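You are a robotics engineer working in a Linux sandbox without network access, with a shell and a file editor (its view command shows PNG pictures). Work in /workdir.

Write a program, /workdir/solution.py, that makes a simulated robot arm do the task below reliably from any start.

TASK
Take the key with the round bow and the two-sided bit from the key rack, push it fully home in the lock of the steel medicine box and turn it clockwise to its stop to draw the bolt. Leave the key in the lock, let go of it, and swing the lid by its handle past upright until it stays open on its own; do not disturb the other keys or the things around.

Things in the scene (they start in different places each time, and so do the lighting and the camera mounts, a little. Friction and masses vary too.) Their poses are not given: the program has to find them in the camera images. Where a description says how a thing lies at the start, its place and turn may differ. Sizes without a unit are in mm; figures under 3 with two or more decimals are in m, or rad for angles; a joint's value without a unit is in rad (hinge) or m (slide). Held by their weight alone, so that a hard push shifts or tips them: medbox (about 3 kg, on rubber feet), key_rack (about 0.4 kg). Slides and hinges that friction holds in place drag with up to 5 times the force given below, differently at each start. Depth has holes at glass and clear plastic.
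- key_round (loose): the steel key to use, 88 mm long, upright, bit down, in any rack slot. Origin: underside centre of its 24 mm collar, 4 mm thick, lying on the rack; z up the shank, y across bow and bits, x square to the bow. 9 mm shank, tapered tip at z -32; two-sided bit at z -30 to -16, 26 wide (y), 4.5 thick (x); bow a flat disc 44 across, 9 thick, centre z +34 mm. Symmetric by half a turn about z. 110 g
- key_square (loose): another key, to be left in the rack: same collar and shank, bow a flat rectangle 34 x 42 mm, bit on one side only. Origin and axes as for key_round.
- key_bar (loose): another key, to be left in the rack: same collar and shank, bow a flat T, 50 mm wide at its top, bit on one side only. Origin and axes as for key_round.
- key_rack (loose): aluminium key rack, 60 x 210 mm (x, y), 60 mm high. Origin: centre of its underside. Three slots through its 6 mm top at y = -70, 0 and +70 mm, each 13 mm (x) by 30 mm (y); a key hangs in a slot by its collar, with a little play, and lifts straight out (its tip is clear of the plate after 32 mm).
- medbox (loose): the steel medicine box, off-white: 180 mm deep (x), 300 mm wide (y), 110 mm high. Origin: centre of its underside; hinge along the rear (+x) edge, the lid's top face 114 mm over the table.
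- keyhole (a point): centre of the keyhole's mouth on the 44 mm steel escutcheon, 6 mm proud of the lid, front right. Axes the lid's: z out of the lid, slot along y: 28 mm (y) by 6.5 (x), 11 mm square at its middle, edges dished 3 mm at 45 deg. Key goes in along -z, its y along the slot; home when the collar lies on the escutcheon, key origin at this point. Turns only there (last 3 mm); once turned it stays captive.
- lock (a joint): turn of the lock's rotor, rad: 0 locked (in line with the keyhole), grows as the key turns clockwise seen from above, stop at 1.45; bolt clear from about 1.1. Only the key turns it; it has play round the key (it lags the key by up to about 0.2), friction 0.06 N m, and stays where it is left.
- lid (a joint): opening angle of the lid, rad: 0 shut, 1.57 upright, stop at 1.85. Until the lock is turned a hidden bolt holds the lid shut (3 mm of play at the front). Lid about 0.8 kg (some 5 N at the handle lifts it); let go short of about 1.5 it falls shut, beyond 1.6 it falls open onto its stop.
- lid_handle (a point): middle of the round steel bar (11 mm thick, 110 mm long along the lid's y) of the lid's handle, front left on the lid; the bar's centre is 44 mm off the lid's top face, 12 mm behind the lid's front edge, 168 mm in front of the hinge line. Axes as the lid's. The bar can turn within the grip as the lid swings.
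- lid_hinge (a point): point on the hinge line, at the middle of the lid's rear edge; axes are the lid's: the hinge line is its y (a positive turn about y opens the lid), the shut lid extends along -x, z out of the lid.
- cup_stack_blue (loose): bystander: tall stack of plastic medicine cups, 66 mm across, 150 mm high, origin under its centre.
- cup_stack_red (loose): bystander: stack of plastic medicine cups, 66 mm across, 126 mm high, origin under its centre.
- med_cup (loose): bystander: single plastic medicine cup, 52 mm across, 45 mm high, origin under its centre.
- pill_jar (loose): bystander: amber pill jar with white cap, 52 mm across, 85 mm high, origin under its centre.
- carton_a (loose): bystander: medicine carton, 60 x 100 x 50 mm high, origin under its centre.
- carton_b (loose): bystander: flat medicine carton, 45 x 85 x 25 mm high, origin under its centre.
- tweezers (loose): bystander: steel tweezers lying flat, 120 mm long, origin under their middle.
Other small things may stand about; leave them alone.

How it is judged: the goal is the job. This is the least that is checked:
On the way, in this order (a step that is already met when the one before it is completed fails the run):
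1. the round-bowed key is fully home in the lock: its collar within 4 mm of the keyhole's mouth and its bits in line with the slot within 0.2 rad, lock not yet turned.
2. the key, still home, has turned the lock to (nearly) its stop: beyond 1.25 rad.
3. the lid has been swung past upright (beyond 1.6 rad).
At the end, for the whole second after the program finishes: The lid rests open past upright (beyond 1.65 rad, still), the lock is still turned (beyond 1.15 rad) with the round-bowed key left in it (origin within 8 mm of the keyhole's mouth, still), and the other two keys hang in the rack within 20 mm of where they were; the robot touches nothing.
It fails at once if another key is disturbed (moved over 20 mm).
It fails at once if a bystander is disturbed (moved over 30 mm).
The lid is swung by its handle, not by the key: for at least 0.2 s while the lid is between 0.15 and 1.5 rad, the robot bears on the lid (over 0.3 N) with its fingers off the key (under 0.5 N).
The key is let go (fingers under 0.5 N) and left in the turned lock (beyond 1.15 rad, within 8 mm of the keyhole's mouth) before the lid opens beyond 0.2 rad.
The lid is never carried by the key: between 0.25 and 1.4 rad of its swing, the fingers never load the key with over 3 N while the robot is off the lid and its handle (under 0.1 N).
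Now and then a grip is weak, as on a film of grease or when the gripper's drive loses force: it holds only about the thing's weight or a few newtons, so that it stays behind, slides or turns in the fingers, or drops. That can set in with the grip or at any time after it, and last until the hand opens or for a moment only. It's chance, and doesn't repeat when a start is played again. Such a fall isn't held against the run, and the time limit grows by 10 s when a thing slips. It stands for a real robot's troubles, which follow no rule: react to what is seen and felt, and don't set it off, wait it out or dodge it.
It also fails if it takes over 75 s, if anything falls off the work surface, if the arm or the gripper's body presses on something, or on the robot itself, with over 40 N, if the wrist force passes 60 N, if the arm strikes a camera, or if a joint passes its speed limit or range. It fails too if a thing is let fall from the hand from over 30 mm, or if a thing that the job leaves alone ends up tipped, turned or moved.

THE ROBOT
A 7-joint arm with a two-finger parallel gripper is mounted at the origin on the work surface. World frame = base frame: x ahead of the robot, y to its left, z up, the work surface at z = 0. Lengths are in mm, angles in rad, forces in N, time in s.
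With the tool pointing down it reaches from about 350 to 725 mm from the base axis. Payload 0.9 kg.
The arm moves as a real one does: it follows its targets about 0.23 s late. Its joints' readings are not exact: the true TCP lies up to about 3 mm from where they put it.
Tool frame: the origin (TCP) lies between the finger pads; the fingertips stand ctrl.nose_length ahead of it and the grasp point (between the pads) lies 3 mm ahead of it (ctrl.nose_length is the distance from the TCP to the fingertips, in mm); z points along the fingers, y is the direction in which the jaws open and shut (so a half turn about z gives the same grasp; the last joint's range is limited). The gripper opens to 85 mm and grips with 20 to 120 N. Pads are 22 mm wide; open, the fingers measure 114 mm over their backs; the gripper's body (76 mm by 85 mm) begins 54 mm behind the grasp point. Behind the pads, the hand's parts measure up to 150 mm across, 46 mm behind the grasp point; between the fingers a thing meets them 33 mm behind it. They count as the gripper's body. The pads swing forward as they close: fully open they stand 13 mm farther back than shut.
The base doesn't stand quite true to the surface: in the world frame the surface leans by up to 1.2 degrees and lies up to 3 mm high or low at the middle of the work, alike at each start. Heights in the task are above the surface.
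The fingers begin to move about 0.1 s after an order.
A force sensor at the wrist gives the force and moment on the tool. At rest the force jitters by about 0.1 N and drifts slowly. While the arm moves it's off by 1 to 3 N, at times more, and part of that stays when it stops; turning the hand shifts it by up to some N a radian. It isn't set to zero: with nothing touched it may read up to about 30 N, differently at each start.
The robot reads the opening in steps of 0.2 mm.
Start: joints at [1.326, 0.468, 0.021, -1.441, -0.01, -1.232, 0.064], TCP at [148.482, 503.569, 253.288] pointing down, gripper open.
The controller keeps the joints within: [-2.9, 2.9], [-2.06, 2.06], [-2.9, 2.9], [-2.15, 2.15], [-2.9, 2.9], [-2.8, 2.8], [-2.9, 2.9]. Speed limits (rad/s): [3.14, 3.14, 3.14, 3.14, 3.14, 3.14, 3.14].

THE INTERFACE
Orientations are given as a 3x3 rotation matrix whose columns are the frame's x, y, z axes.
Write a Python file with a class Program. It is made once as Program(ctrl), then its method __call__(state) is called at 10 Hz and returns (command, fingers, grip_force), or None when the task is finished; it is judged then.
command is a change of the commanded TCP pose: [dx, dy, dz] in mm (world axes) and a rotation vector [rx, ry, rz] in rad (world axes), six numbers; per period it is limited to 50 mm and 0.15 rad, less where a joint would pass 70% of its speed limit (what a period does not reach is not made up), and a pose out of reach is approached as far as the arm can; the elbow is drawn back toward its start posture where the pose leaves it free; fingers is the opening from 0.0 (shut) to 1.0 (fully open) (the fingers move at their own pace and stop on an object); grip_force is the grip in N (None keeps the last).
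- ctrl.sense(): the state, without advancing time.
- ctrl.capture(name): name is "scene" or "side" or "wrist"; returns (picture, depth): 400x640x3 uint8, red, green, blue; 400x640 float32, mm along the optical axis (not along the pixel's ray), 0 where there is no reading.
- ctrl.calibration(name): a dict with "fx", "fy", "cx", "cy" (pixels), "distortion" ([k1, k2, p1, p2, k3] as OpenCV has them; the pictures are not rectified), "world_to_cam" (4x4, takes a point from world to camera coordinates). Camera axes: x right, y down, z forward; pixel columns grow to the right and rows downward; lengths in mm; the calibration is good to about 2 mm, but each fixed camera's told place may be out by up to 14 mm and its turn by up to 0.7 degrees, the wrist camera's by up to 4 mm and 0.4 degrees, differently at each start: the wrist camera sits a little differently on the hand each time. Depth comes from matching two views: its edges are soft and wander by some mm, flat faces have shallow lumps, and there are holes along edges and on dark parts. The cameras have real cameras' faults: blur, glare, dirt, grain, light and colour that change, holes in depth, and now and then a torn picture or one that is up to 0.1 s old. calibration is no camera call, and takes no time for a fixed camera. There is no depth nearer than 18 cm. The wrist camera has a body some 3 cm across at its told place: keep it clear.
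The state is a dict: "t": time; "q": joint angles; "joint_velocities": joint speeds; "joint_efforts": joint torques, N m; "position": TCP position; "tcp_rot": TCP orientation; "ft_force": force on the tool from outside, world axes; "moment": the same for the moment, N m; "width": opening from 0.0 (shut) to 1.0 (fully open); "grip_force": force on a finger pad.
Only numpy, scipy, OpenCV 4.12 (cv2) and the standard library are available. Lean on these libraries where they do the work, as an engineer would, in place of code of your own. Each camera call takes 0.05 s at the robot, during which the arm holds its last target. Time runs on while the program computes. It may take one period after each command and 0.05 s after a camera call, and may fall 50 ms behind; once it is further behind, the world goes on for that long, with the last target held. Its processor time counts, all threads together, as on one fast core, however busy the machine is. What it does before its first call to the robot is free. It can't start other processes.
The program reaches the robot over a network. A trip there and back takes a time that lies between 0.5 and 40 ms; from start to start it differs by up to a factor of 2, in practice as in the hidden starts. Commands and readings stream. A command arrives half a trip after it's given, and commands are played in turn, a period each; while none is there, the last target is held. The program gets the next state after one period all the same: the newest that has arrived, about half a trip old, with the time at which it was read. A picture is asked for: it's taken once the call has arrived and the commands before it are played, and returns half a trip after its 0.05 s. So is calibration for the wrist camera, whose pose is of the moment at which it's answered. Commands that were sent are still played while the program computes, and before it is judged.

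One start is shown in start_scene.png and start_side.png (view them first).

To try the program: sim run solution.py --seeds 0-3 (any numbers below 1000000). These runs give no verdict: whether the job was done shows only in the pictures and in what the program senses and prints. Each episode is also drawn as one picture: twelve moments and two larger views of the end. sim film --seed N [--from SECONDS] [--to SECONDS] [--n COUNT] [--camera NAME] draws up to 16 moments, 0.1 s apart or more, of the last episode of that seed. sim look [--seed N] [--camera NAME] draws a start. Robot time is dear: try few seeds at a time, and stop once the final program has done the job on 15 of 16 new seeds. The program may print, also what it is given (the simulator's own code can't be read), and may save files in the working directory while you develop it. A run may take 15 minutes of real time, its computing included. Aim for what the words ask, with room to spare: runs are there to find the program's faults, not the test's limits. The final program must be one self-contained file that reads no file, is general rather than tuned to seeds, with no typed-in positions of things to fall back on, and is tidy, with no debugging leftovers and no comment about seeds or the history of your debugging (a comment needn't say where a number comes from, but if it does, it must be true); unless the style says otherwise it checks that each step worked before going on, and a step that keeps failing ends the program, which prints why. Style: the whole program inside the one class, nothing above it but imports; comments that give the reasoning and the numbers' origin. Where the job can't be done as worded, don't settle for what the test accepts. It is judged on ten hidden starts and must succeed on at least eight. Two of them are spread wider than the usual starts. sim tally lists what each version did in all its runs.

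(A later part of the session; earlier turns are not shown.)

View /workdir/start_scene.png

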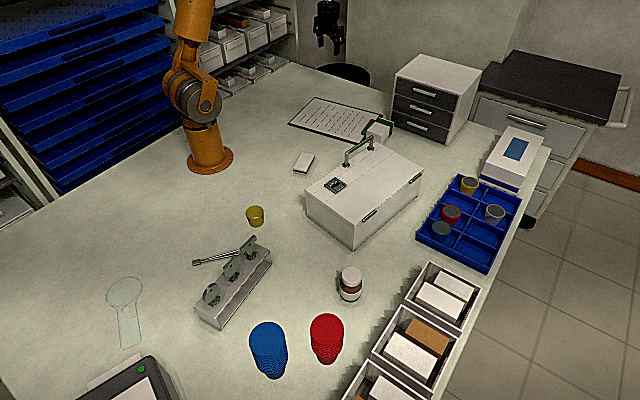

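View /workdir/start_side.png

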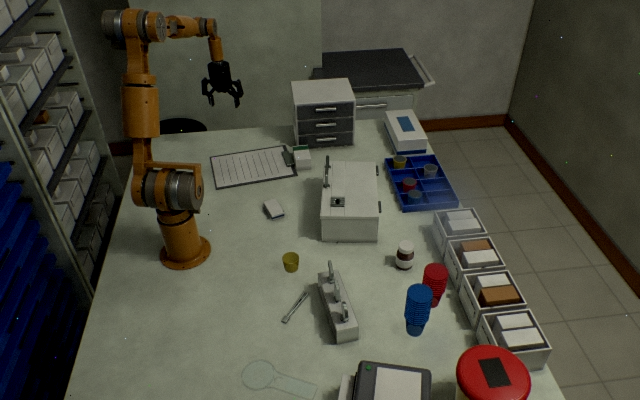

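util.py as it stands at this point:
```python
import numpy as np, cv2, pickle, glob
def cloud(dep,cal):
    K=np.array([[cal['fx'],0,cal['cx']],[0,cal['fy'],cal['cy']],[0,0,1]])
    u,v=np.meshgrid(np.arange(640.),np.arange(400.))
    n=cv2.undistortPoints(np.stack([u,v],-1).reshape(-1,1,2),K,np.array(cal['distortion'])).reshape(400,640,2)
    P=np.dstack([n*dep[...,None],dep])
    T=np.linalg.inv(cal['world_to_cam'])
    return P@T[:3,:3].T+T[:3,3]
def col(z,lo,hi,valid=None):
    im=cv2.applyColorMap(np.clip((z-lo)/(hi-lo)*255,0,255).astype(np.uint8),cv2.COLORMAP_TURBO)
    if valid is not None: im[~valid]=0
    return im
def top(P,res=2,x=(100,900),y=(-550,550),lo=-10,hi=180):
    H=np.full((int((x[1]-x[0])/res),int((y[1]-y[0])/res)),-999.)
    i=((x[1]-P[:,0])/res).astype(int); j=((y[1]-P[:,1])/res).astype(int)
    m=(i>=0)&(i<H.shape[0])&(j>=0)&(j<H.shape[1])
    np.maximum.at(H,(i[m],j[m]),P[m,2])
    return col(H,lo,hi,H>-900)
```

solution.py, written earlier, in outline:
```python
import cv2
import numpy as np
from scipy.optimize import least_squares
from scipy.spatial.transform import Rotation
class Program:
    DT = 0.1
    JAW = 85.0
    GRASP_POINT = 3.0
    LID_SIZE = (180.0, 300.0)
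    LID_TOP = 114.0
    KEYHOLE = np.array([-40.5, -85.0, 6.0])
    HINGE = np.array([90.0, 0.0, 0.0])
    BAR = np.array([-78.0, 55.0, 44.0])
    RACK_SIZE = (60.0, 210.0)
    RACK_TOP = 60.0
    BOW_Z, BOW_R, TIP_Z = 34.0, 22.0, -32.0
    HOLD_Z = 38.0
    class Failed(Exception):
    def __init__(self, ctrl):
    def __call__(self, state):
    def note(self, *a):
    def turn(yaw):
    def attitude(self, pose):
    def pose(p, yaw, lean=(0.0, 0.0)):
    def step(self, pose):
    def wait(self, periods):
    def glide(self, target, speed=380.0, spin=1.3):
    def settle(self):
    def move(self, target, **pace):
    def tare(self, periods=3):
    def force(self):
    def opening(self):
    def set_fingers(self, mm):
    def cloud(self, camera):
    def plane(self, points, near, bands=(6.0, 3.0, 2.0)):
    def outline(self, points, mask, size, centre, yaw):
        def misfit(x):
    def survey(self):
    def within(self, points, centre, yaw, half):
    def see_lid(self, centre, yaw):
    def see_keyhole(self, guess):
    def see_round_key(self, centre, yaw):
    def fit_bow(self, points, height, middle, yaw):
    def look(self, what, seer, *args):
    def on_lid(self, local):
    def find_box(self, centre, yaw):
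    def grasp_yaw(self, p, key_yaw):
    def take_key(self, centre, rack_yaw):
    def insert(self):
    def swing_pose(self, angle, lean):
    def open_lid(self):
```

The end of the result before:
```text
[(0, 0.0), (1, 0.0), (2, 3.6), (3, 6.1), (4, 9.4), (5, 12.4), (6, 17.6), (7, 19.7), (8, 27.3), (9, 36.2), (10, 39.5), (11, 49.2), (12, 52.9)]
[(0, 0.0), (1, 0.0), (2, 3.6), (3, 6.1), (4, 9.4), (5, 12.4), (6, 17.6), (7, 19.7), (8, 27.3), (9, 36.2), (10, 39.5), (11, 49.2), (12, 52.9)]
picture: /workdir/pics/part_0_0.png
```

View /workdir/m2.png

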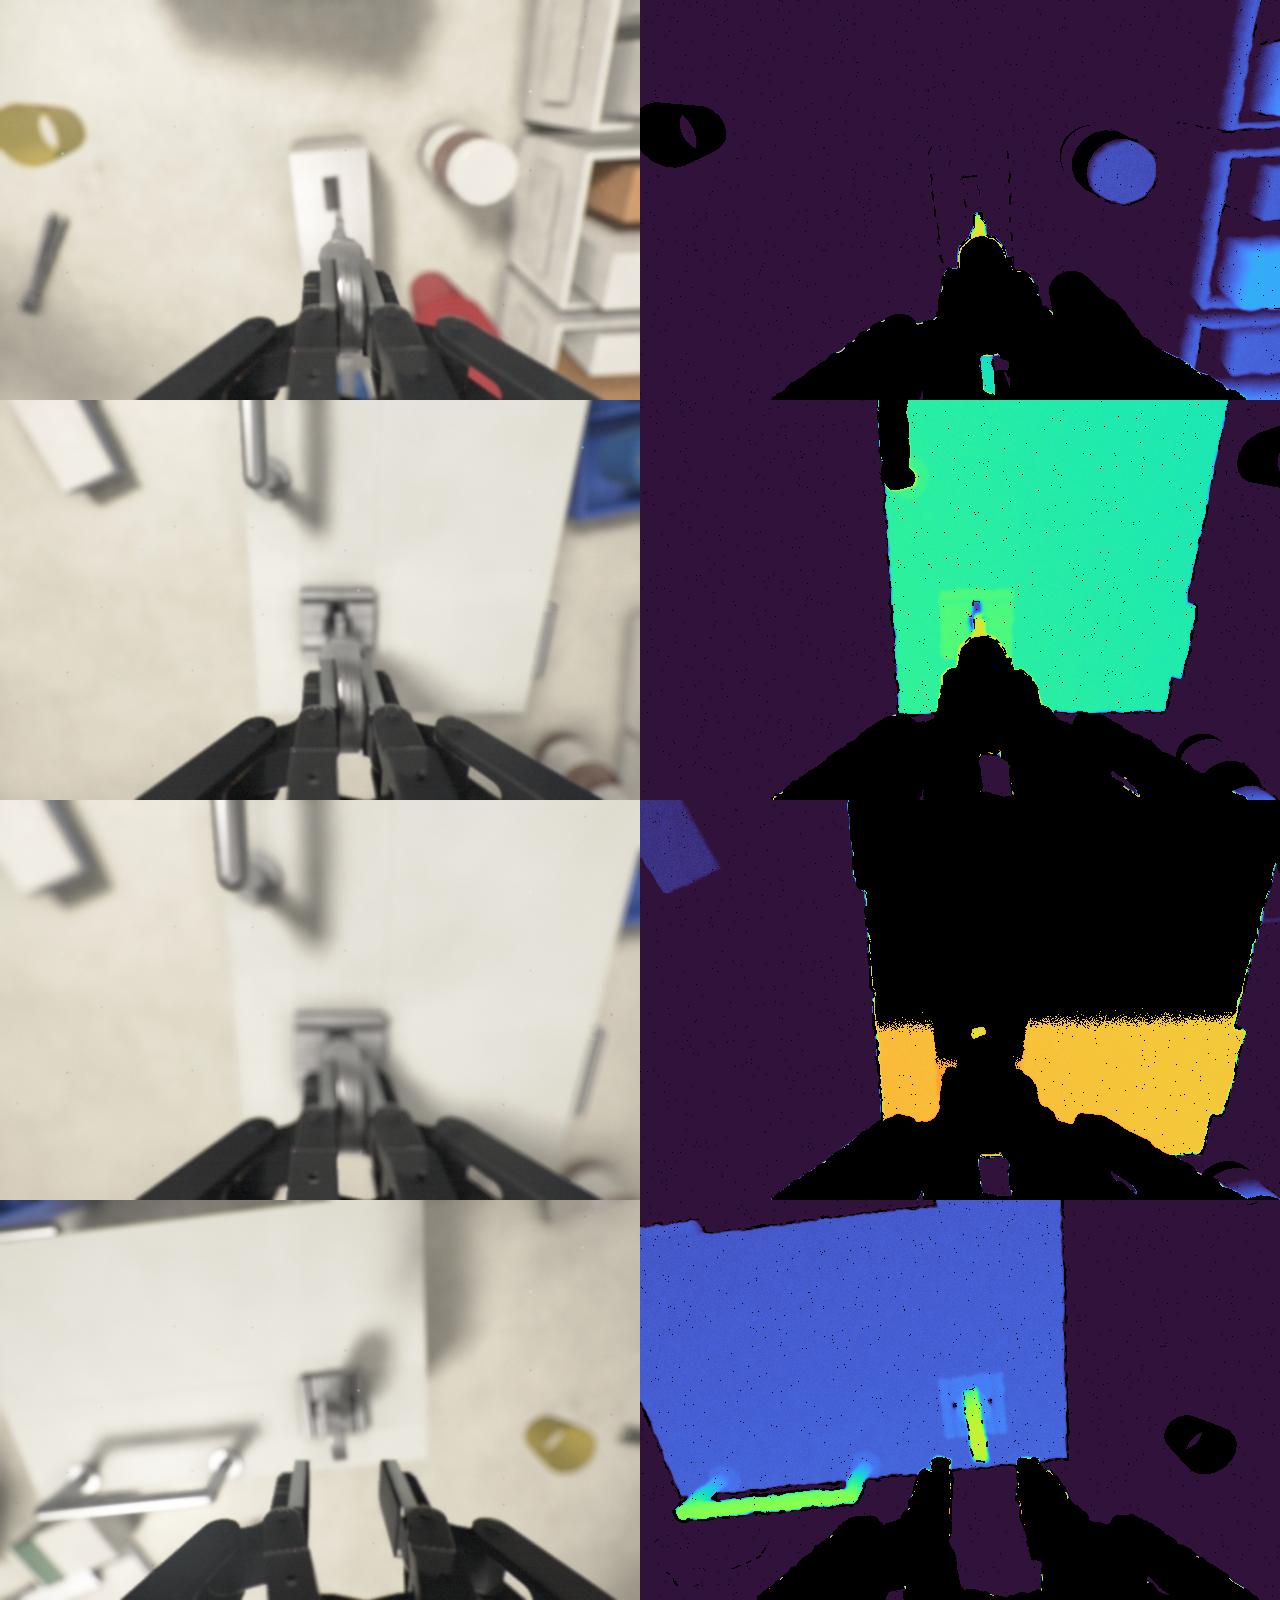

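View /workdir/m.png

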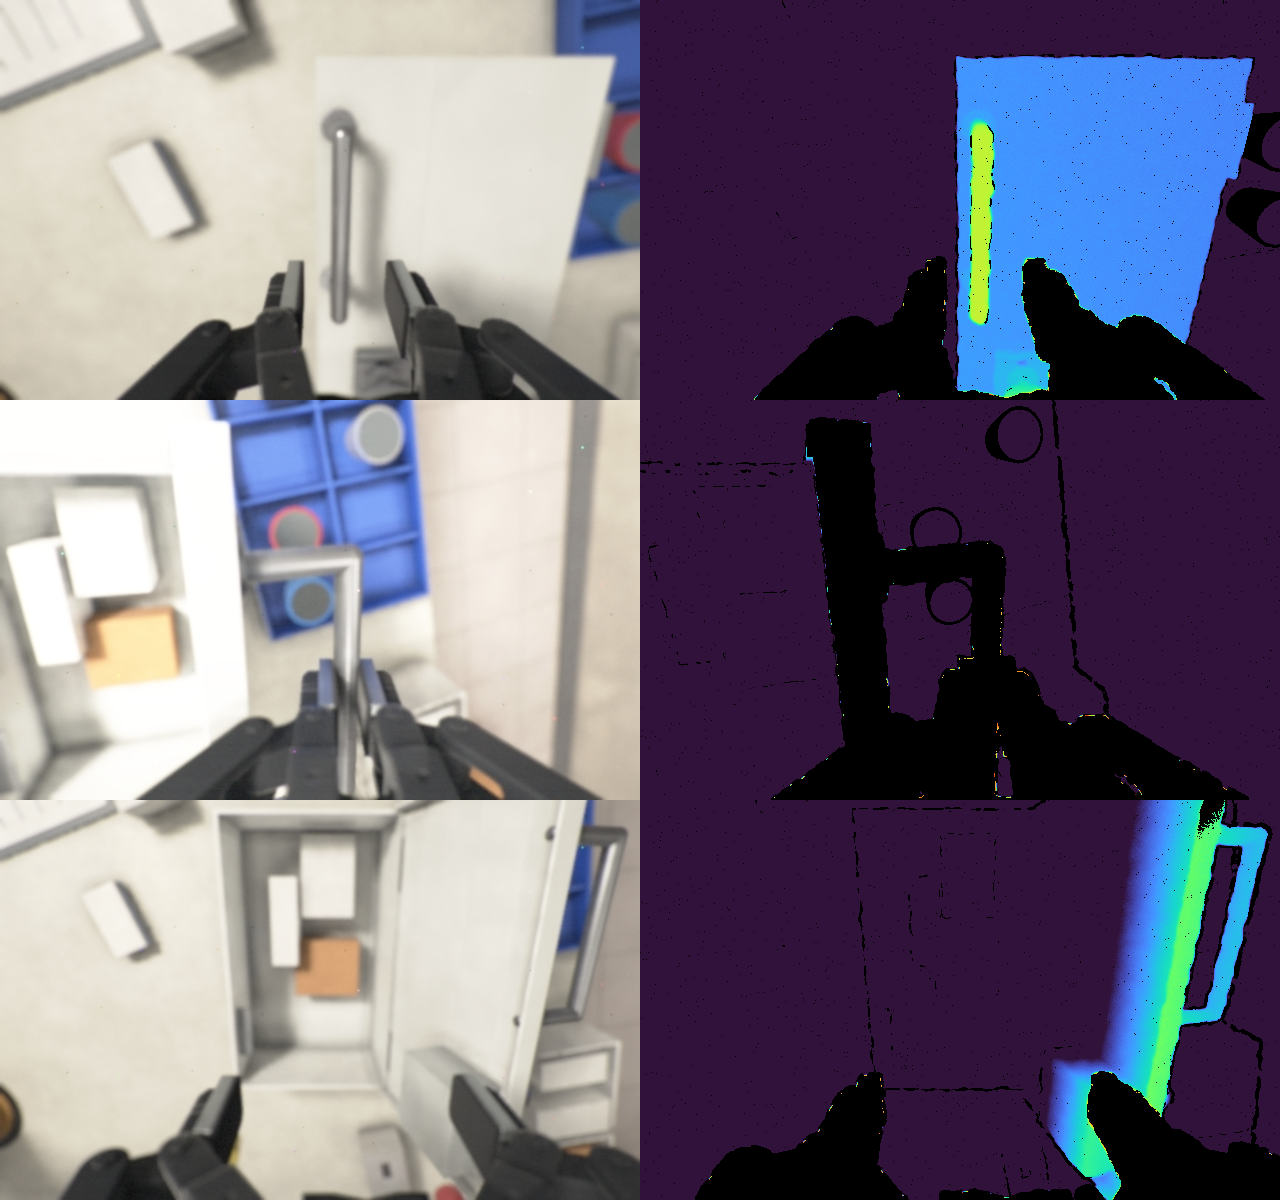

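```bash
cd /workdir; cat > held.py <<'E'
from util import *
import sys,os
np.set_printoptions(precision=2,suppress=True,linewidth=150)
f=sys.argv[1] if sys.argv[1]!='-' else max(glob.glob('data/r_*.pkl'),key=os.path.getmtime)
log,sh,v=pickle.load(open(f,'rb'));t=[]
for i in map(int,sys.argv[2:]):
    s=sh[i];P=cloud(s['dep'],s['cal'])[s['dep']>0];L=(P-s['st']['position'])@s['st']['tcp_rot']-v['cam_shift']
    L=L[(abs(L[:,1])<15)&(abs(L[:,0])<45)&(L[:,2]<130)&(L[:,2]>10)]
    im=np.zeros((780,900,3),np.uint8)
    cv2.rectangle(im,(270-78,57*6),(270+78,71*6),(0,0,255));cv2.rectangle(im,(270-72,37*6),(270+72,41*6),(0,0,255));cv2.rectangle(im,(720-13,57*6),(720+13,71*6),(0,0,255))
    im[(L[:,2]*6).astype(int),(270+L[:,0]*6).astype(int)]=255;im[(L[:,2]*6).astype(int),(720+L[:,1]*6).astype(int)]=255
    t.append(cv2.dilate(im,np.ones((2,2))))
cv2.imwrite('m.png',np.hstack(t))
E
python3 held.py - 6 7; python3 - <<'E'
import pickle,glob,os,numpy as np
log,sh,v=pickle.load(open(max(glob.glob('/workdir/data/r_*.pkl'),key=os.path.getmtime),'rb'))
print([(round(l[0]['t'],1),round(l[0]['grip_force'],1),round(l[0]['width']*85,1)) for l in log if 15<l[0]['t']<17 or 33<l[0]['t']<35 or 41.5<l[0]['t']<43.5])
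E
```

View /workdir/m.png

```text
[(15.1, 0.0, 26.0), (15.2, 0.0, 26.0), (15.3, 0.0, 26.0), (15.4, 0.0, 26.0), (15.5, 0.0, 18.9), (15.6, 61.3, 8.3), (15.7, 60.4, 8.3), (15.8, 60.4, 8.3), (15.9, 60.4, 8.3), (16.0, 60.3, 8.3), (16.1, 59.9, 8.3), (16.2, 59.9, 8.3), (16.3, 59.9, 8.3), (16.4, 59.9, 8.3), (16.5, 59.9, 8.3), (16.6, 59.9, 8.3), (16.7, 59.9, 8.3), (16.8, 59.9, 8.3), (16.9, 59.9, 8.3), (17.0, 59.9, 8.3), (33.1, 59.9, 8.3), (33.2, 59.6, 8.3), (33.3, 60.2, 8.3), (33.4, 62.4, 8.3), (33.5, 65.5, 8.3), (33.6, 67.1, 8.3), (33.7, 68.4, 8.3), (33.8, 69.0, 8.3), (33.9, 69.4, 8.3), (34.0, 0.0, 15.3), (34.1, 0.0, 29.3), (34.2, 0.0, 30.0), (34.3, 0.0, 30.0), (34.4, 0.0, 30.0), (34.5, 0.0, 30.0), (34.6, 0.0, 30.0), (34.7, 0.0, 30.0), (34.8, 0.0, 30.0), (34.9, 0.0, 30.0), (35.0, 0.0, 30.0), (41.5, 0.0, 35.0), (41.6, 0.0, 35.0), (41.7, 0.0, 35.0), (41.8, 0.0, 35.0), (41.9, 0.0, 35.0), (42.0, 0.0, 35.0), (42.1, 0.0, 35.0), (42.2, 0.0, 35.0), (42.3, 0.0, 27.9), (42.4, 0.0, 13.1), (42.5, 30.4, 9.6), (42.6, 30.6, 9.6), (42.7, 30.6, 9.6), (42.8, 30.5, 9.6), (42.9, 29.8, 9.6), (43.0, 29.7, 9.6), (43.1, 29.7, 9.6), (43.2, 29.6, 9.6), (43.3, 29.5, 9.6), (43.4, 29.6, 9.6)]
```

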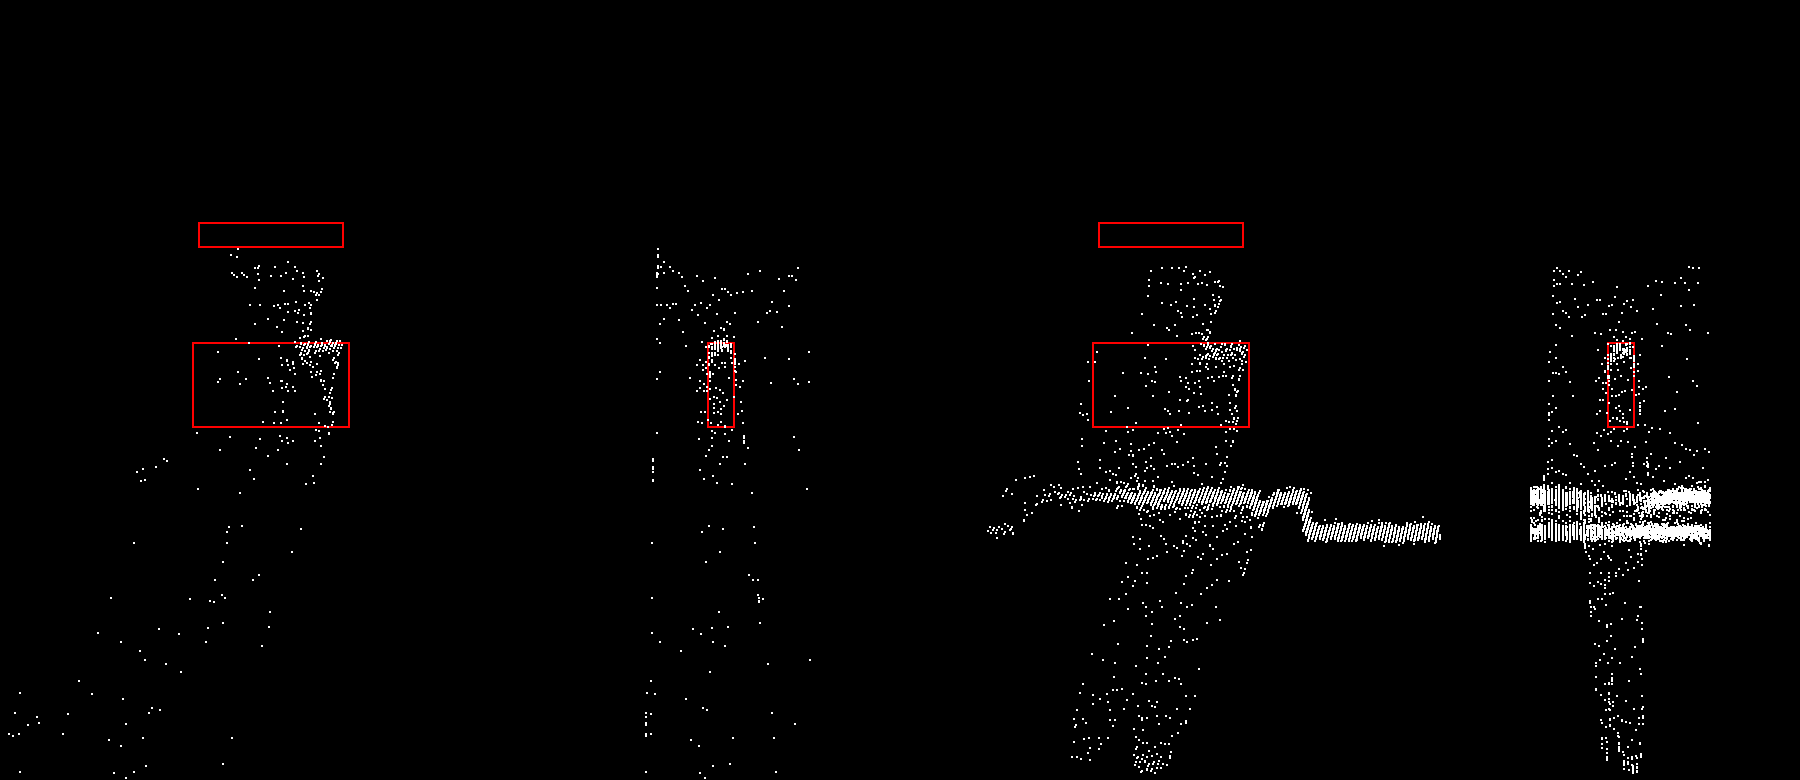

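```bash
cd /workdir; cat > probe2.py <<'E'
import pickle, time
class Program:
    def __init__(s, ctrl): s.c=ctrl
    def __call__(s, st):
        sh=[]
        for n in ('scene','side'):
            im,d=s.c.capture(n); sh.append(dict(im=im,dep=d,cal=s.c.calibration(n),st=st))
        pickle.dump(sh,open(f'/workdir/data/p2_{time.time():.3f}.pkl','wb'))
E
time sim run probe2.py --seeds 10-33 | tail -2
cat > off2.py <<'E'
from util import *
import solution,time
np.set_printoptions(precision=2,suppress=True,linewidth=150)
class C:
    def capture(s,n): s.s=s.q.pop(0); return s.s['im'],s.s['dep']
    def calibration(s,n): return s.s['cal']
T=[]
for f in sorted(glob.glob('data/p2*')):
    sh=pickle.load(open(f,'rb'));c=C();p=solution.Program(c);N=[];p.note=lambda *a:N.append(a[1][0]);p.state=sh[0]['st']
    c.q=list(sh);b,r=p.survey()[:2]
    print(b[0],round(np.degrees(b[1])),r[0],round(np.degrees(r[1])),round(np.hypot(*r[0])),np.array(N))
    im=sh[0]['im'][...,::-1].copy();cal=sh[0]['cal']
    for (c0,y),sz,z in ((b,(90,150),114),(r,(30,105),60)):
        X=np.array([[1,1],[1,-1],[-1,-1],[-1,1]])*sz@p.turn(y)[:2,:2].T+c0;X=np.c_[X,[z]*4,[1]*4]@cal['world_to_cam'].T
        cv2.polylines(im,[np.int32(X[:,:2]/X[:,2:3]*cal['fx']+[cal['cx'],cal['cy']])],1,(0,255,0))
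    T.append(im[100:400,160:460])
cv2.imwrite('m.png',np.vstack([np.hstack(T[i:i+6]) for i in range(0,24,6)]))
E
python3 off2.py
```

View /workdir/m.png

```text
  peaks (forces smoothed over 0.04 s; joint_speed as a share of its limit): {'wrist_N': 0.02, 'joint_speed': 0.0}
24 run
[562.5 202.5] -12 [ 542.5 -207.5] -16 581 [3778.8 1132.3]
[512.5 187.5] -12 [ 572.5 -292.5] 8 643 [3762.  1231.1]
[502.5 107.5] -4 [ 502.5 -227.5] -16 552 [4091.8 1313. ]
[587.5 247.5] -8 [ 487.5 -372.5] -16 614 [3810.5 1368.5]
[572.5 132.5] -12 [ 527.5 -252.5] -20 585 [3981.8 1129.7]
[602.5 192.5] -4 [ 532.5 -297.5] -8 610 [3779.2 1254.9]
[522.5 117.5] -4 [ 547.5 -172.5] -8 574 [4136.6 1236.3]
[587.5 177.5] 4 [ 512.5 -197.5] 8 549 [3849.8 1251.4]
[512.5 232.5] -8 [ 552.5 -152.5] 4 573 [3818.4 1228. ]
[532.5 157.5] 8 [ 572.5 -262.5] 4 630 [3934.5 1213.9]
[557.5  22.5] 4 [ 552.5 -337.5] 12 647 [4130.8 1044.5]
[467.5 132.5] 4 [ 372.5 -337.5] -4 503 [4001.1 1269.1]
[547.5  27.5] -12 [ 472.5 -322.5] -20 572 [4064.1 1302.8]
[582.5 162.5] -4 [ 532.5 -257.5] 4 591 [4034.7 1232.4]
[537.5 132.5] 4 [ 522.5 -252.5] 4 580 [4045.8 1211. ]
[562.5 192.5] 8 [ 567.5 -412.5] 20 702 [3971.4 1040.4]
[482.5 172.5] 4 [ 582.5 -372.5] 4 691 [3780.5 1194.8]
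[542.5  82.5] -8 [ 402.5 -362.5] 12 542 [4130.3 1309.4]
[547.5 112.5] -4 [ 427.5 -297.5] -8 521 [4035.4 1274.2]
[532.5  92.5] -4 [ 577.5 -342.5] 4 671 [3847.2 1106.9]
[487.5  72.5] -4 [ 417.5 -277.5] 12 501 [4033.8 1212.2]
[552.5 142.5] -4 [ 557.5 -182.5] 8 587 [3911.  1277.2]
[507.5  47.5] -8 [ 407.5 -247.5] -8 477 [4185.6 1381.5]
[582.5 227.5] -4 [ 472.5 -177.5] -4 505 [3793. 1162.]

real	1m29.572s
user	0m0.055s
sys	0m0.013s
```

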